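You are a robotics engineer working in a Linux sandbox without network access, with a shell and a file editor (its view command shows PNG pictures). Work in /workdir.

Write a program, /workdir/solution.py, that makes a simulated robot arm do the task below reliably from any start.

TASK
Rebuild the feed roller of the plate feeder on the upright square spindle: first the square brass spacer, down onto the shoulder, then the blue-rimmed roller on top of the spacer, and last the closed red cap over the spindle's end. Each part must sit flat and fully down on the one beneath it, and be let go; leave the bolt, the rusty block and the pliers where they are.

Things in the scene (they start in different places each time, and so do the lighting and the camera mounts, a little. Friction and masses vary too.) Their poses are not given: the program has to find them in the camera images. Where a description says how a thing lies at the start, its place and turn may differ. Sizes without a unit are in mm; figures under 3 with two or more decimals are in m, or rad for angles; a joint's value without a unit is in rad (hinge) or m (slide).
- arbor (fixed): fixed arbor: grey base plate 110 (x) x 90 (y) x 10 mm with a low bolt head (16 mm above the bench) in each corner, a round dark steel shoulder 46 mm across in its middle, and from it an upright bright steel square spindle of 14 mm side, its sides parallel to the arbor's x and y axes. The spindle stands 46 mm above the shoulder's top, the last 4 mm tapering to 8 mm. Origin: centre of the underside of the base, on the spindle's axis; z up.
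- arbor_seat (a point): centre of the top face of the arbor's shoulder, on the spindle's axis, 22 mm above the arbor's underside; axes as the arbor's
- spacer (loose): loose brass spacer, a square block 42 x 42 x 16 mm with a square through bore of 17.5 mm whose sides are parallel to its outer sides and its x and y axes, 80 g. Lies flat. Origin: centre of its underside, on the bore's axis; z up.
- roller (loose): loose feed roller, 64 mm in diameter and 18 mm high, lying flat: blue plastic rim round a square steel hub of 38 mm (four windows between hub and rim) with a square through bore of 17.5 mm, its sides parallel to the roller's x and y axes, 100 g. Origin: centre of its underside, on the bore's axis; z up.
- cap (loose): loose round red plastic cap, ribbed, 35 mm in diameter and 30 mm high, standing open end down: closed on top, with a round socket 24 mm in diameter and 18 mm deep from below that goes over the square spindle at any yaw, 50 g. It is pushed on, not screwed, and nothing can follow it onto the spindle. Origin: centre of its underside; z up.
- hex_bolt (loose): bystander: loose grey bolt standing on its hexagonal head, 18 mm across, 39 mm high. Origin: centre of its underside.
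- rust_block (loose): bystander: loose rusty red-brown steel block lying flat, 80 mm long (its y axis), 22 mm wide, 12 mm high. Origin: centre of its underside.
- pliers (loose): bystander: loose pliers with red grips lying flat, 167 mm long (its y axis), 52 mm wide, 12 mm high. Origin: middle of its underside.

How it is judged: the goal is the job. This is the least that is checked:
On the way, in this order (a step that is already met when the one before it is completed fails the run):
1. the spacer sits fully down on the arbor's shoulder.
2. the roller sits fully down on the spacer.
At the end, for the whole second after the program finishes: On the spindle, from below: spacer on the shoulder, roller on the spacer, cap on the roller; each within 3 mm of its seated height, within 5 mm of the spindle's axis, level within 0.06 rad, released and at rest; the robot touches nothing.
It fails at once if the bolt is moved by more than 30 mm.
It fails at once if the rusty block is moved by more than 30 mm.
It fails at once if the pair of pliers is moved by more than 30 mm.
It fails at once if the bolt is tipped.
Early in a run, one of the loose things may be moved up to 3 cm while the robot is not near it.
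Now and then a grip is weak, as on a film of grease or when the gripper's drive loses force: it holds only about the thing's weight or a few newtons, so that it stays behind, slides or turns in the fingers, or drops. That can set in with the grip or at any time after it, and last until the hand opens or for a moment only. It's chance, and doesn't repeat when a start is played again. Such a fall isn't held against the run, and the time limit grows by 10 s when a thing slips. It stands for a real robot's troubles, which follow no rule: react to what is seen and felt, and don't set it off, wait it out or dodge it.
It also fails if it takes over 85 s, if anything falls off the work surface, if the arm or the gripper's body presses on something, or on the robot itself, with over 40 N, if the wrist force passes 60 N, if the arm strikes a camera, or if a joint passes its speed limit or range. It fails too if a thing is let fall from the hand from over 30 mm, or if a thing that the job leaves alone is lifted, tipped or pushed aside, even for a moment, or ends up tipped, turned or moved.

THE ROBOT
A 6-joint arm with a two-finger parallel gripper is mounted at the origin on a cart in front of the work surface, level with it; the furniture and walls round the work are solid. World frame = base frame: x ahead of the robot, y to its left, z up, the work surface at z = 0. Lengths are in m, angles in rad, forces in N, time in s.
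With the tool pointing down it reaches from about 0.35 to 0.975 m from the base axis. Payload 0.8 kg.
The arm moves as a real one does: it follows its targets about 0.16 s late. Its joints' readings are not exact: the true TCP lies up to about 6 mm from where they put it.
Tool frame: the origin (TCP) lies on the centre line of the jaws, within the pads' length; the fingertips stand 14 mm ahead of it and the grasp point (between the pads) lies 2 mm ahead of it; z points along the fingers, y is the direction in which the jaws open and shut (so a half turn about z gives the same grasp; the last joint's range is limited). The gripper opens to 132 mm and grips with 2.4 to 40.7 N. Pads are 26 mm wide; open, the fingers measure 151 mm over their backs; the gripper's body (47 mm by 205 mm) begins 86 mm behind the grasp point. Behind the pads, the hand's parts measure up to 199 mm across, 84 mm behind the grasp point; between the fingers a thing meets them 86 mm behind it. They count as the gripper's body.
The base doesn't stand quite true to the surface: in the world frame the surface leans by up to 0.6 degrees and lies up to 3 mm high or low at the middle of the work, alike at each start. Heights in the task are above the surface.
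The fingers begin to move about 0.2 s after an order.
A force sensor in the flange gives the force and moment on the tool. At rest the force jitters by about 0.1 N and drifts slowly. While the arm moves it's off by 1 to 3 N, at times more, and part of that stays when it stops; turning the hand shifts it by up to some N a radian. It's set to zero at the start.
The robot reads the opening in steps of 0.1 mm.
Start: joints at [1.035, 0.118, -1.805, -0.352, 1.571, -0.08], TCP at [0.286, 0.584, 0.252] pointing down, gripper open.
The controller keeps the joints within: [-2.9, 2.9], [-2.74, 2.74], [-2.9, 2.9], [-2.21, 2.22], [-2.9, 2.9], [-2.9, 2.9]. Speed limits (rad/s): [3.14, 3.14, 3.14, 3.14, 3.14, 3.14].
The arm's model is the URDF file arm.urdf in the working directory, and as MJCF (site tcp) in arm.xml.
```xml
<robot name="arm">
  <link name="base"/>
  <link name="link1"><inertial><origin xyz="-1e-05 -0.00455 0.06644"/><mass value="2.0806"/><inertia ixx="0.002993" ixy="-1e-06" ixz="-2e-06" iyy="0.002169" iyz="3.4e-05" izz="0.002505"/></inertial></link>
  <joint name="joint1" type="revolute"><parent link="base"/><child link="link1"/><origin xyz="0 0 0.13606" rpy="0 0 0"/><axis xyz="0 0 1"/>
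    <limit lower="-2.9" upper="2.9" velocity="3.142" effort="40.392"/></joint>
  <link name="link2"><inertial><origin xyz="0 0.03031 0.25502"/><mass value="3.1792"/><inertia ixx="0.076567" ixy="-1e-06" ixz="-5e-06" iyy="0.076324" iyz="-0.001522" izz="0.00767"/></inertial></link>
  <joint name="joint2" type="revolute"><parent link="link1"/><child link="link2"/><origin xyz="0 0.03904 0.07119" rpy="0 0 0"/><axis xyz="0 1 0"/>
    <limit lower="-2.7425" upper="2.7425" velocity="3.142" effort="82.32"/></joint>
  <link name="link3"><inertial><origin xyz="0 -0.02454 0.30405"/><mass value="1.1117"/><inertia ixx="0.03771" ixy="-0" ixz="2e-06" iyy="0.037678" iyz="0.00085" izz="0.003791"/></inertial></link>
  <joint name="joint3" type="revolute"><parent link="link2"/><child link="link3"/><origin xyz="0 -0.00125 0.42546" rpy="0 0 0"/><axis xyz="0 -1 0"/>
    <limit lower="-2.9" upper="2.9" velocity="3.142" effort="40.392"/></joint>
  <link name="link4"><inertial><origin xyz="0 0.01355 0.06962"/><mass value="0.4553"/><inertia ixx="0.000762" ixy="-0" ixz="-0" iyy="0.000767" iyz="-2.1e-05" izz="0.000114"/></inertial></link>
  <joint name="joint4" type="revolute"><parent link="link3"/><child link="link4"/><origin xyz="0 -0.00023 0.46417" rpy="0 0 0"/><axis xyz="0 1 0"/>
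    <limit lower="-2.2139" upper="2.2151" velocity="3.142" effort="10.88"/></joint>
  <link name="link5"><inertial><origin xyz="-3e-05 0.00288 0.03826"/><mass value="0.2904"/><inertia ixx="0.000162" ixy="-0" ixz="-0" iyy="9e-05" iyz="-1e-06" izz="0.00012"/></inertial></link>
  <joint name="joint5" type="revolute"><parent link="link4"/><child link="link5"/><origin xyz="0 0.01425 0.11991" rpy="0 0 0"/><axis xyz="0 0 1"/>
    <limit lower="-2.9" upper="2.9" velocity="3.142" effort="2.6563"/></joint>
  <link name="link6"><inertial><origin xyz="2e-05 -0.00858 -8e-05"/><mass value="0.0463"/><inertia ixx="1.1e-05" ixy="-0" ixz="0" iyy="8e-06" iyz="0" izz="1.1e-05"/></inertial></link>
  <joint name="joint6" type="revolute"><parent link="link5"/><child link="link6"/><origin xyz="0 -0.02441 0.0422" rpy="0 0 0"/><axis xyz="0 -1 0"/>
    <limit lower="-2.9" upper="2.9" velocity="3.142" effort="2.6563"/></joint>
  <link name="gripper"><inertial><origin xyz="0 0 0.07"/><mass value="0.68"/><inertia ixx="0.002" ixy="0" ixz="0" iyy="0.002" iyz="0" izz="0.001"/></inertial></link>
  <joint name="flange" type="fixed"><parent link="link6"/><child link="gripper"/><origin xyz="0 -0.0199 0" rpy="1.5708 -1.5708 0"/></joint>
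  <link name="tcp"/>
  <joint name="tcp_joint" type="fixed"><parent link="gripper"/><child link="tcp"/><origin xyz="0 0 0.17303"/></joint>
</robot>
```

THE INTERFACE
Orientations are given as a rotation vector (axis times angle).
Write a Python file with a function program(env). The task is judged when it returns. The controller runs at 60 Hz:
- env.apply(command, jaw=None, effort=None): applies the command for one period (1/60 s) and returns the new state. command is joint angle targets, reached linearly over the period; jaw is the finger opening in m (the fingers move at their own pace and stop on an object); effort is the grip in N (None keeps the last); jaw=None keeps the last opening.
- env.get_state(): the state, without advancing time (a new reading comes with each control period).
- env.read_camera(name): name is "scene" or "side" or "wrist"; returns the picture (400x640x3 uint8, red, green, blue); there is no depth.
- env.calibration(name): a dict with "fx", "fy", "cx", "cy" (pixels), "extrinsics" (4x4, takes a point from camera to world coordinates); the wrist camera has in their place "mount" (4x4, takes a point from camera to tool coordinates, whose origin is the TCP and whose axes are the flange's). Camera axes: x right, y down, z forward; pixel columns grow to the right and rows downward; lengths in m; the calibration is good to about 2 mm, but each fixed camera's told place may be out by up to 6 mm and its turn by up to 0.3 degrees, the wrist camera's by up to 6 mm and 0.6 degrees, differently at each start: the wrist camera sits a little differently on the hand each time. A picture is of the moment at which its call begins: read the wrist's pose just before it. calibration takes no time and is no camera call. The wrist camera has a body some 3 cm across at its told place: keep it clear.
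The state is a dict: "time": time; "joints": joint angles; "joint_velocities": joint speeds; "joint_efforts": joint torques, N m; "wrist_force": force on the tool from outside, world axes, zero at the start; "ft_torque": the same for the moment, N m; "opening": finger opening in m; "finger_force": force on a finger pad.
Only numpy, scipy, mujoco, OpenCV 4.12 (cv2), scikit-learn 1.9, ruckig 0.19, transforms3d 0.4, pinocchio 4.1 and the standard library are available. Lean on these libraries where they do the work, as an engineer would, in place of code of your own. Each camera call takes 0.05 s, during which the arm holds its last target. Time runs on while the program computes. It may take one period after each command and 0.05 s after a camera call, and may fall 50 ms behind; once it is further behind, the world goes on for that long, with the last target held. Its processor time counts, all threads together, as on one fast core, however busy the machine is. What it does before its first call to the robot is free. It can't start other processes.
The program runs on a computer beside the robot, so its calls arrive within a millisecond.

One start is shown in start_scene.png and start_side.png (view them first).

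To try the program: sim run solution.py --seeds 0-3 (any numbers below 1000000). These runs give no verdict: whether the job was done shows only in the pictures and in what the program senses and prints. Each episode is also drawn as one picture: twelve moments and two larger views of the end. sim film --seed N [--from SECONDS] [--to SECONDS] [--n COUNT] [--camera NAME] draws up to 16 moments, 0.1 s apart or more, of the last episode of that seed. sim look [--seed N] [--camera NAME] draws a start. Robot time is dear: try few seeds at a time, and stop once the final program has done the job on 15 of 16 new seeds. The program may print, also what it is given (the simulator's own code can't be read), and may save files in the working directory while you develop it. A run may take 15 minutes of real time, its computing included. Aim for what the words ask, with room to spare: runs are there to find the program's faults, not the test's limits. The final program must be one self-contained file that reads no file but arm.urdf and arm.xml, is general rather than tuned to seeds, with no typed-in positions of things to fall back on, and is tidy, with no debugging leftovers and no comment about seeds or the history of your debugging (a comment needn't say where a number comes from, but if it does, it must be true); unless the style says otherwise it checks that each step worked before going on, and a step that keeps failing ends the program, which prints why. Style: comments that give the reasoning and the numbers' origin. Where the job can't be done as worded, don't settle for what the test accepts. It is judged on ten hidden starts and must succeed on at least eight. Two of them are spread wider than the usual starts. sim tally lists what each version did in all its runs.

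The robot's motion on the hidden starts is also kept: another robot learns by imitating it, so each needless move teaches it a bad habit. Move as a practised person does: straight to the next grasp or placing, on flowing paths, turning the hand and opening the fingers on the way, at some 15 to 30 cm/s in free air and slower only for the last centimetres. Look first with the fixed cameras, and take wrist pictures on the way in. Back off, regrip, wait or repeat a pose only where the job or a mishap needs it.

View /workdir/start_scene.png

View /workdir/start_side.png

```bash
cd /workdir; ls -la; cat arm.xml; sim --help; sim run --help; sim look --help; sim film --help; nproc; python -V
```

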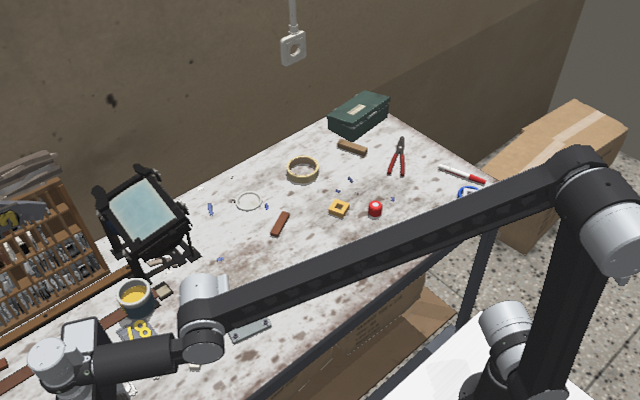

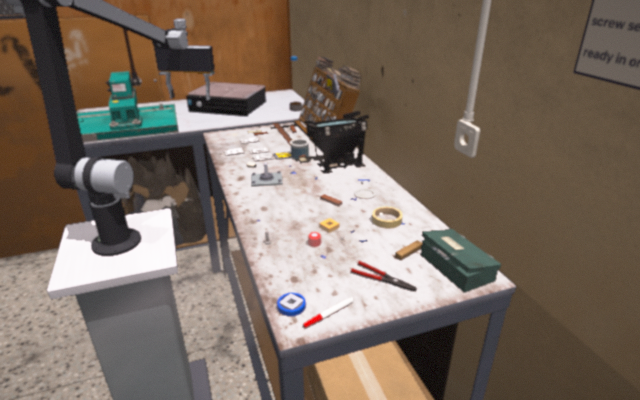

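```text
total 768
drwxr-xr-x  3 agent agent   4096 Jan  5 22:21 .
drwxr-xr-x 23 root  root    4096 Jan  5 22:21 ..
-rw-r--r--  1 agent agent   3028 Jan  1  1970 arm.urdf
-rw-r--r--  1 agent agent   2073 Jan  1  1970 arm.xml
drwxr-xr-x  2 agent agent   4096 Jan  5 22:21 pics
-rw-r--r--  1 agent agent 372489 Jan  1  1970 start_scene.png
-rw-r--r--  1 agent agent 390957 Jan  1  1970 start_side.png
<mujoco model="arm">
  <compiler angle="radian" eulerseq="XYZ"/>
  <worldbody>
    <body name="link1" pos="0 0 0.13606" euler="0 0 0">
      <joint name="joint1" axis="0 0 1" range="-2.9 2.9" armature="0.207"/>
      <inertial pos="-1e-05 -0.00455 0.06644" mass="2.0806" fullinertia="0.002993 0.002169 0.002505 -1e-06 -2e-06 3.4e-05"/>
      <body name="link2" pos="0 0.03904 0.07119" euler="0 0 0">
        <joint name="joint2" axis="0 1 0" range="-2.7425 2.7425" armature="0.396"/>
        <inertial pos="0 0.03031 0.25502" mass="3.1792" fullinertia="0.076567 0.076324 0.00767 -1e-06 -5e-06 -0.001522"/>
        <body name="link3" pos="0 -0.00125 0.42546" euler="0 0 0">
          <joint name="joint3" axis="0 -1 0" range="-2.9 2.9" armature="0.128"/>
          <inertial pos="0 -0.02454 0.30405" mass="1.1117" fullinertia="0.03771 0.037678 0.003791 -0 2e-06 0.00085"/>
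          <body name="link4" pos="0 -0.00023 0.46417" euler="0 0 0">
            <joint name="joint4" axis="0 1 0" range="-2.2139 2.2151" armature="0.0216"/>
            <inertial pos="0 0.01355 0.06962" mass="0.4553" fullinertia="0.000762 0.000767 0.000114 -0 -0 -2.1e-05"/>
            <body name="link5" pos="0 0.01425 0.11991" euler="0 0 0">
              <joint name="joint5" axis="0 0 1" range="-2.9 2.9" armature="0.00568"/>
              <inertial pos="-3e-05 0.00288 0.03826" mass="0.2904" fullinertia="0.000162 9e-05 0.00012 -0 -0 -1e-06"/>
              <body name="link6" pos="0 -0.02441 0.0422" euler="0 0 0">
                <joint name="joint6" axis="0 -1 0" range="-2.9 2.9" armature="0.00251"/>
                <inertial pos="2e-05 -0.00858 -8e-05" mass="0.0463" fullinertia="1.1e-05 8e-06 1.1e-05 -0 0 0"/>
                <body name="gripper" pos="0 -0.0199 0" euler="1.5708 -1.5708 0">
                  <inertial pos="0 0 0.070" mass="0.68" diaginertia="0.002 0.002 0.001"/>
                  <site name="tcp" pos="0 0 0.17303"/>
                </body>
              </body>
            </body>
          </body>
        </body>
      </body>
    </body>
  </worldbody>
</mujoco>usage: sim [-h] {run,look,film,tally} ...

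positional arguments:
  {run,look,film,tally}

options:
  -h, --help            show this help message and exit
usage: sim run [-h] [--seeds SEEDS] [--film] program

positional arguments:
  program

options:
  -h, --help     show this help message and exit
  --seeds SEEDS
  --film
usage: sim look [-h] [--seed SEED] [--camera CAMERA]

options:
  -h, --help       show this help message and exit
  --seed SEED
  --camera CAMERA
usage: sim film [-h] [--seed SEED] [--from START] [--to STOP] [--n N]
                [--camera CAMERA]

options:
  -h, --help       show this help message and exit
  --seed SEED
  --from START
  --to STOP
  --n N
  --camera CAMERA
4
Python 3.13.15
```

```bash
cd /workdir; for s in 0 1 2; do sim look --seed $s; done; sim look --seed 0 --camera wrist; sim look --seed 0 --camera side; ls -la pics; sim tally
```

```text
picture: /workdir/pics/look_1.png
picture: /workdir/pics/look_2.png
picture: /workdir/pics/look_3.png
picture: /workdir/pics/look_4.png
picture: /workdir/pics/look_5.png
total 1860
drwxr-xr-x 2 agent agent   4096 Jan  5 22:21 .
drwxr-xr-x 3 agent agent   4096 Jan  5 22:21 ..
-rw-r--r-- 1 agent agent 359104 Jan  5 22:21 look_1.png
-rw-r--r-- 1 agent agent 368448 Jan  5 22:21 look_2.png
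-rw-r--r-- 1 agent agent 373176 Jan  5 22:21 look_3.png
-rw-r--r-- 1 agent agent 396352 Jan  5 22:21 look_4.png
-rw-r--r-- 1 agent agent 391313 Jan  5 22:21 look_5.png
no runs yet
```

```bash
cd /workdir; for s in 1 2 3 4 5 6 7 8; do sim look --seed $s --camera side; done;  for s in 3 4 5 6 7 8; do sim look --seed $s --camera scene; done
cat > mont.py <<E
import cv2,sys,numpy as np
out,n=sys.argv[1],int(sys.argv[2])
ims=[cv2.imread(f) for f in sys.argv[3:]]
while len(ims)%n: ims.append(np.zeros_like(ims[0]))
cv2.imwrite(out,np.vstack([np.hstack(ims[i:i+n]) for i in range(0,len(ims),n)]))
E
python mont.py m1.png 3 pics/look_{5..13}.png; python mont.py m2.png 3 pics/look_{1,2,3,14,15,16,17,18,19}.png
```

View /workdir/m1.png

View /workdir/m2.png

View /workdir/pics/look_4.png

```text
picture: /workdir/pics/look_6.png
picture: /workdir/pics/look_7.png
picture: /workdir/pics/look_8.png
picture: /workdir/pics/look_9.png
picture: /workdir/pics/look_10.png
picture: /workdir/pics/look_11.png
picture: /workdir/pics/look_12.png
picture: /workdir/pics/look_13.png
picture: /workdir/pics/look_14.png
picture: /workdir/pics/look_15.png
picture: /workdir/pics/look_16.png
picture: /workdir/pics/look_17.png
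picture: /workdir/pics/look_18.png
picture: /workdir/pics/look_19.png
```

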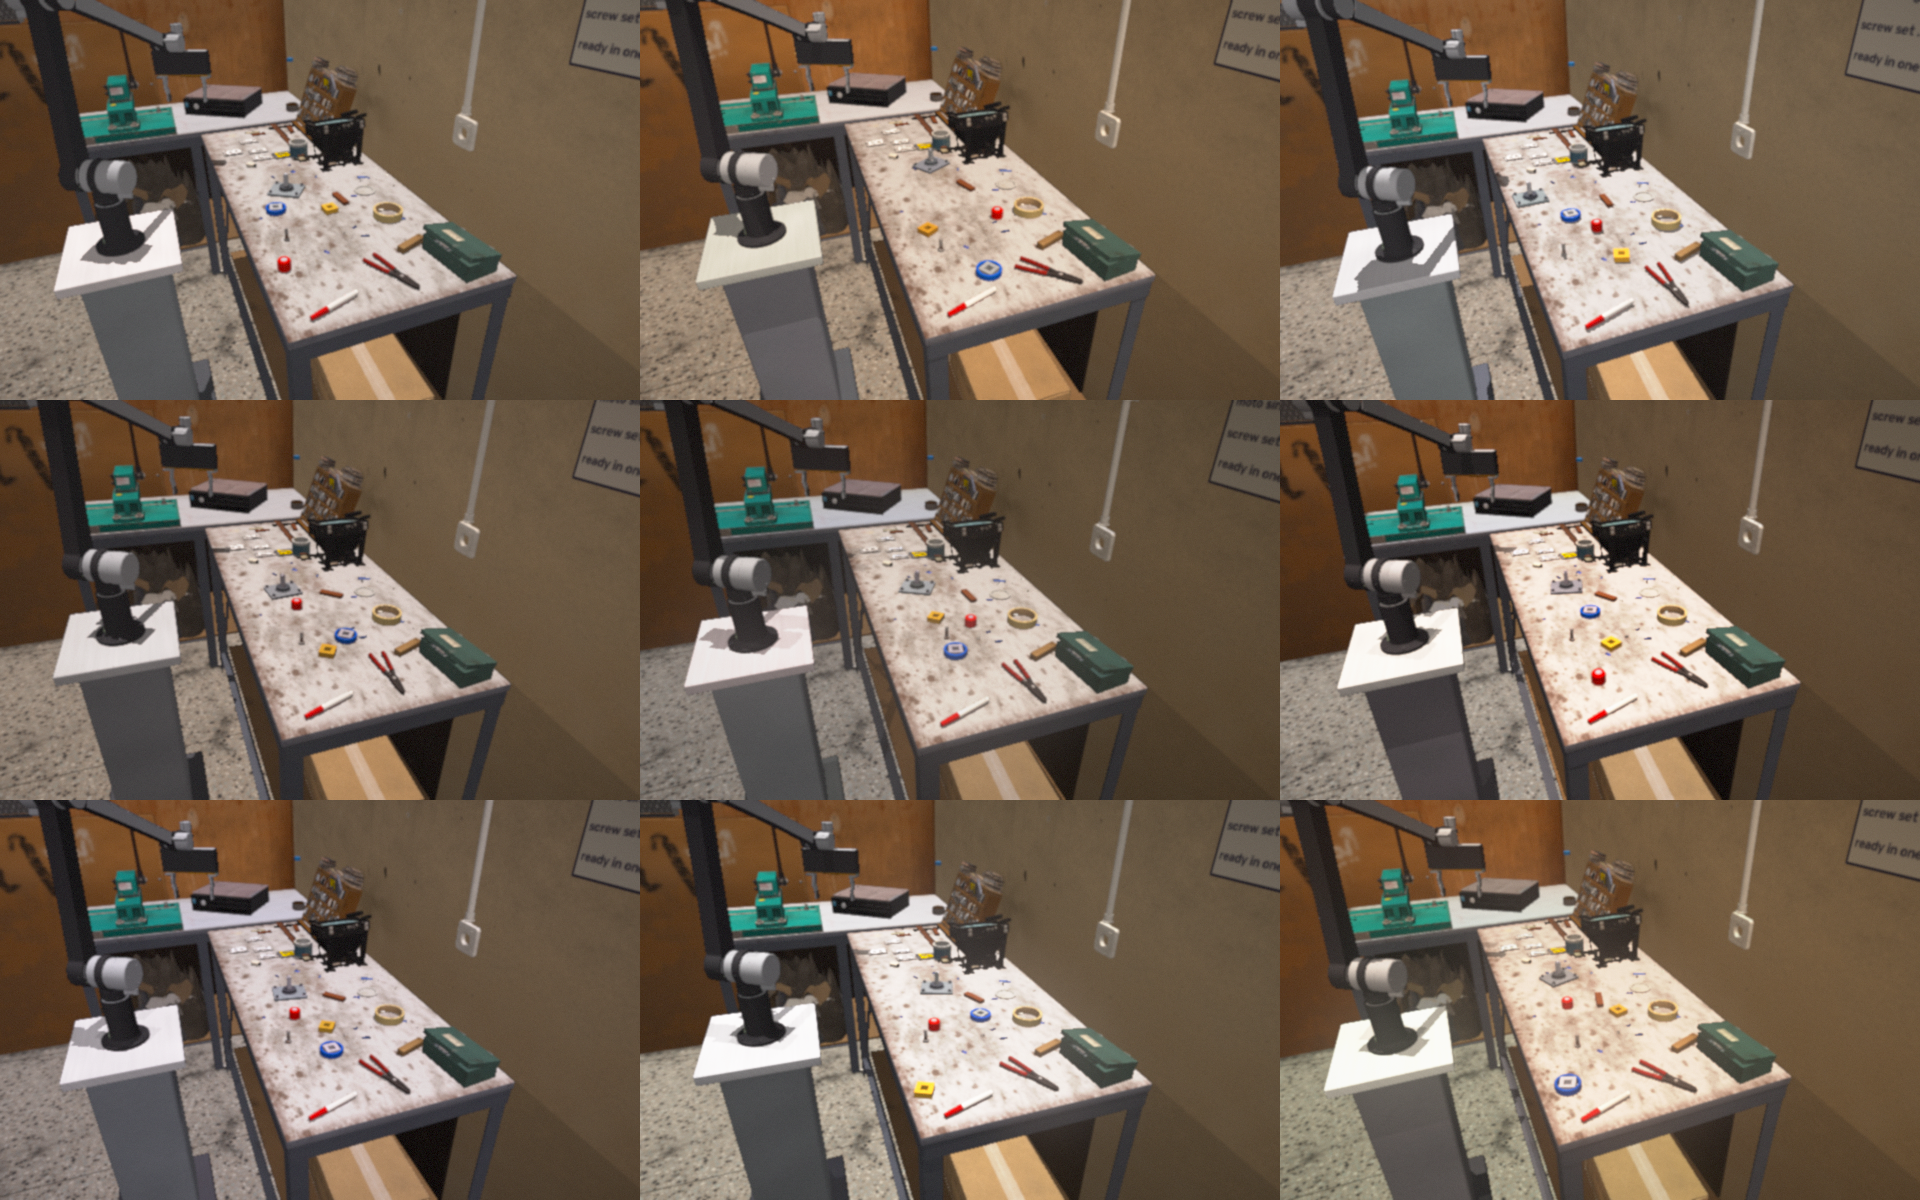

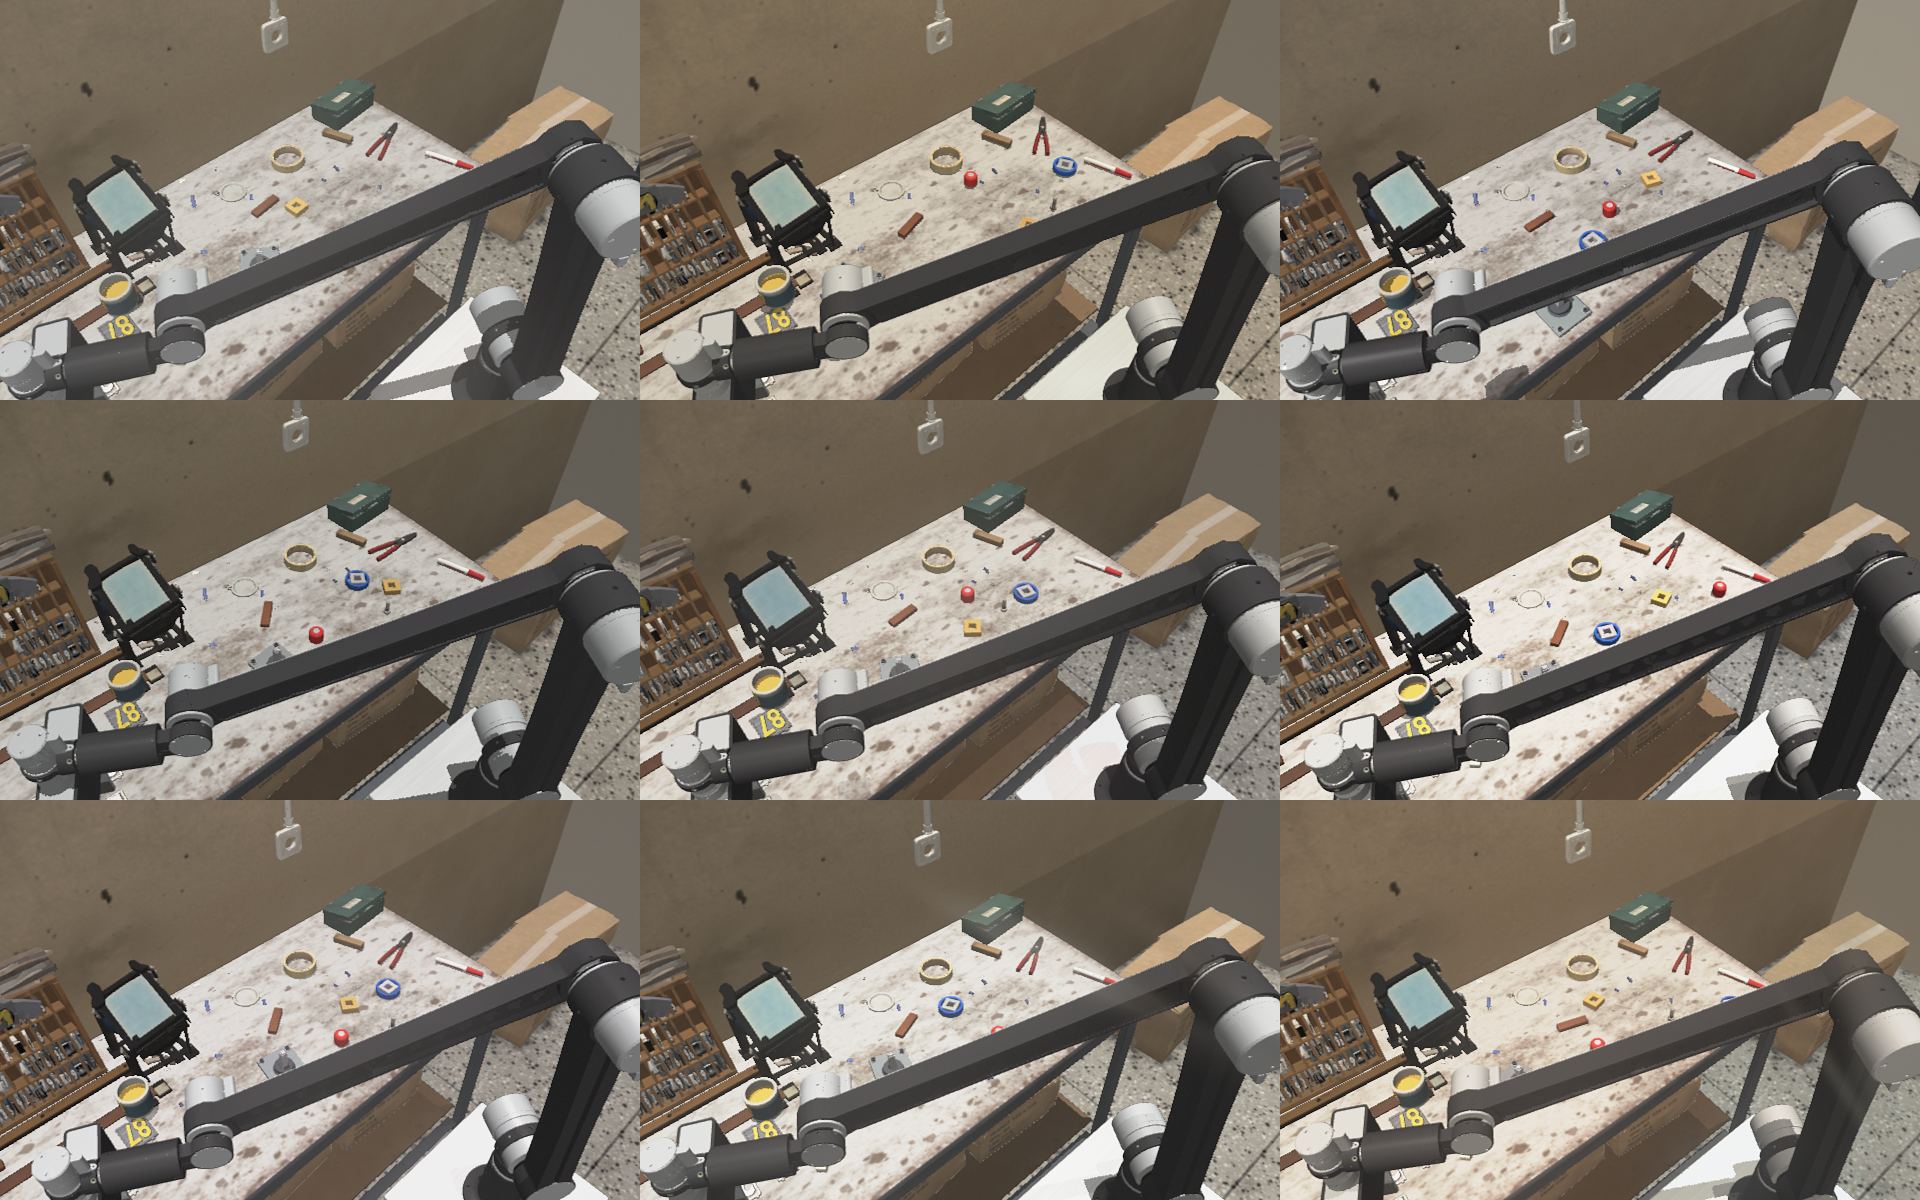

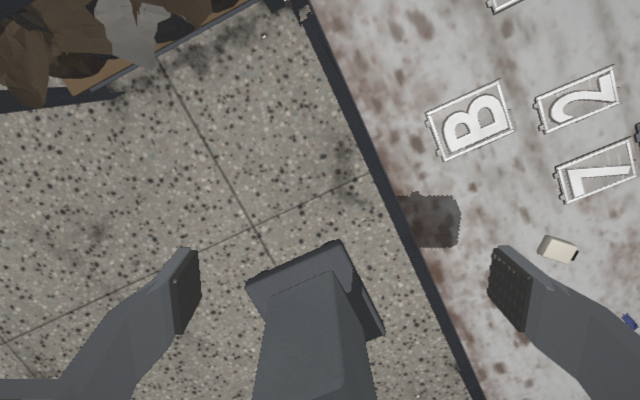

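```bash
cd /workdir; mkdir -p data; cat > probe0.py <<E
import numpy as np, pickle, time, os
def program(env):
    np.set_printoptions(precision=4,suppress=True)
    s=env.get_state(); print(s)
    d={'state':s}
    for c in ('scene','side','wrist'):
        d[c]=env.read_camera(c); d['cal_'+c]=env.calibration(c); print(c,d['cal_'+c])
    print(os.getcwd())
    pickle.dump(d,open('data/p0_%d.pkl'%(time.time()*1000),'wb'))
E
time sim run probe0.py --seeds 0-2; ls data; sim tally
```

```text
seed 0: ran (1.45 s)
  peaks (forces smoothed over 0.04 s; joint_speed as a share of its limit): {'wrist_N': 1.21, 'joint_speed': 0.01}
  printed:
    {'time': 0.0, 'joints': array([ 1.0384,  0.1182, -1.8173, -0.3382,  1.5755, -0.0801]), 'joint_velocities': array([-0.0005, -0.0121,  0.0366, -0.0369,  0.0104, -0.0005]), 'joint_efforts': array([ -0.049 , -18.0787,  10.5626,  -1.7207,  -0.0054,   0.0086]), 'wrist_force': array([0., 0., 0.]), 'ft_torque': array([-0.    , -0.0006,  0.0003]), 'finger_force': 0.0, 'opening': 0.13239900000000002}
    scene {'fx': 548.1726224468673, 'fy': 548.1726224468673, 'cx': 320.13464518643923, 'cy': 198.7010075687141, 'extrinsics': array([[-0.6795, -0.5238,  0.5137, -0.1376],
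           [-0.7335,  0.5006, -0.4598,  0.5279],
           [-0.0162, -0.6892, -0.7244,  1.0166],
           [ 0.    ,  0.    ,  0.    ,  1.    ]])}
    side {'fx': 438.8657768752784, 'fy': 438.8657768752784, 'cx': 322.3181085673398, 'cy': 203.40722268501025, 'extrinsics': array([[ 0.9332, -0.1924,  0.3034,  0.1738],
           [-0.3583, -0.4383,  0.8243, -1.167 ],
           [-0.0257, -0.878 , -0.478 ,  0.6719],
           [ 0.    ,  0.    ,  0.    ,  1.    ]])}
    wrist {'fx': 393.5778032546113, 'fy': 393.5778032546113, 'cx': 312.82857550951843, 'cy': 198.37447666811596, 'mount': array([[-0.0005, -0.9617, -0.2742,  0.0787],
           [ 1.    , -0.0004, -0.0003, -0.0129],
           [ 0.0002, -0.2742,  0.9617, -0.1531],
           [ 0.    ,  0.    ,  0.    ,  1.    ]])}
    /workdir
seed 1: ran (1.45 s)
  peaks (forces smoothed over 0.04 s; joint_speed as a share of its limit): {'wrist_N': 1.21, 'joint_speed': 0.01}
  printed:
    {'time': 0.0, 'joints': array([ 1.0384,  0.1182, -1.8173, -0.3382,  1.5755, -0.0801]), 'joint_velocities': array([-0.0012, -0.0116,  0.0368, -0.0365,  0.0123,  0.0004]), 'joint_efforts': array([ -0.0444, -18.1068,  10.5732,  -1.7175,   0.0183,   0.0199]), 'wrist_force': array([0., 0., 0.]), 'ft_torque': array([0.0066, 0.0044, 0.0025]), 'finger_force': 0.0, 'opening': 0.13239900000000002}
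    scene {'fx': 548.1726224468673, 'fy': 548.1726224468673, 'cx': 320.13464518643923, 'cy': 198.7010075687141, 'extrinsics': array([[-0.6449, -0.5508,  0.5299, -0.1214],
           [-0.7643,  0.4663, -0.4455,  0.5463],
           [-0.0017, -0.6923, -0.7216,  1.0192],
           [ 0.    ,  0.    ,  0.    ,  1.    ]])}
    side {'fx': 438.8657768752784, 'fy': 438.8657768752784, 'cx': 322.3181085673398, 'cy': 203.40722268501025, 'extrinsics': array([[ 0.9387, -0.1862,  0.29  ,  0.1915],
           [-0.3444, -0.4723,  0.8114, -1.162 ],
           [-0.0142, -0.8616, -0.5075,  0.695 ],
           [ 0.    ,  0.    ,  0.    ,  1.    ]])}
    wrist {'fx': 393.5778032546113, 'fy': 393.5778032546113, 'cx': 312.82857550951843, 'cy': 198.37447666811596, 'mount': array([[-0.0005, -0.9617, -0.2742,  0.0787],
           [ 1.    , -0.0004, -0.0003, -0.0129],
           [ 0.0002, -0.2742,  0.9617, -0.1531],
           [ 0.    ,  0.    ,  0.    ,  1.    ]])}
    /workdir
seed 2: ran (1.45 s)
  peaks (forces smoothed over 0.04 s; joint_speed as a share of its limit): {'wrist_N': 1.21, 'joint_speed': 0.01}
  printed:
    {'time': 0.0, 'joints': array([ 1.0384,  0.1182, -1.8173, -0.3382,  1.5754, -0.0801]), 'joint_velocities': array([-0.0013, -0.0122,  0.0383, -0.0361,  0.0118, -0.0012]), 'joint_efforts': array([ -0.049 , -18.1257,  10.5618,  -1.7211,  -0.0034,  -0.0155]), 'wrist_force': array([0., 0., 0.]), 'ft_torque': array([-0.0001,  0.001 ,  0.0007]), 'finger_force': 0.0, 'opening': 0.13239900000000002}
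    scene {'fx': 548.1726224468673, 'fy': 548.1726224468673, 'cx': 320.13464518643923, 'cy': 198.7010075687141, 'extrinsics': array([[-0.6517, -0.5508,  0.5214, -0.1422],
           [-0.7584,  0.4706, -0.4509,  0.5276],
           [ 0.003 , -0.6893, -0.7245,  1.0252],
           [ 0.    ,  0.    ,  0.    ,  1.    ]])}
    side {'fx': 438.8657768752784, 'fy': 438.8657768752784, 'cx': 322.3181085673398, 'cy': 203.40722268501025, 'extrinsics': array([[ 0.9384, -0.1802,  0.2948,  0.1966],
           [-0.3449, -0.4378,  0.8303, -1.1671],
           [-0.0206, -0.8808, -0.473 ,  0.69  ],
           [ 0.    ,  0.    ,  0.    ,  1.    ]])}
    wrist {'fx': 393.5778032546113, 'fy': 393.5778032546113, 'cx': 312.82857550951843, 'cy': 198.37447666811596, 'mount': array([[-0.0005, -0.9617, -0.2742,  0.0787],
           [ 1.    , -0.0004, -0.0003, -0.0129],
           [ 0.0002, -0.2742,  0.9617, -0.1531],
           [ 0.    ,  0.    ,  0.    ,  1.    ]])}
    /workdir
3 run
p0_1799187878721.pkl
p0_1799187878729.pkl
p0_1799187878740.pkl
version 1, probe0.py: 3 runs, on seeds 0-2; peak wrist force 1 N, highest fall 0 mm, largest shift of a thing to be left alone 0 mm
The program as it stands hasn't run.

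real	0m3.055s
user	0m0.023s
sys	0m0.010s
```

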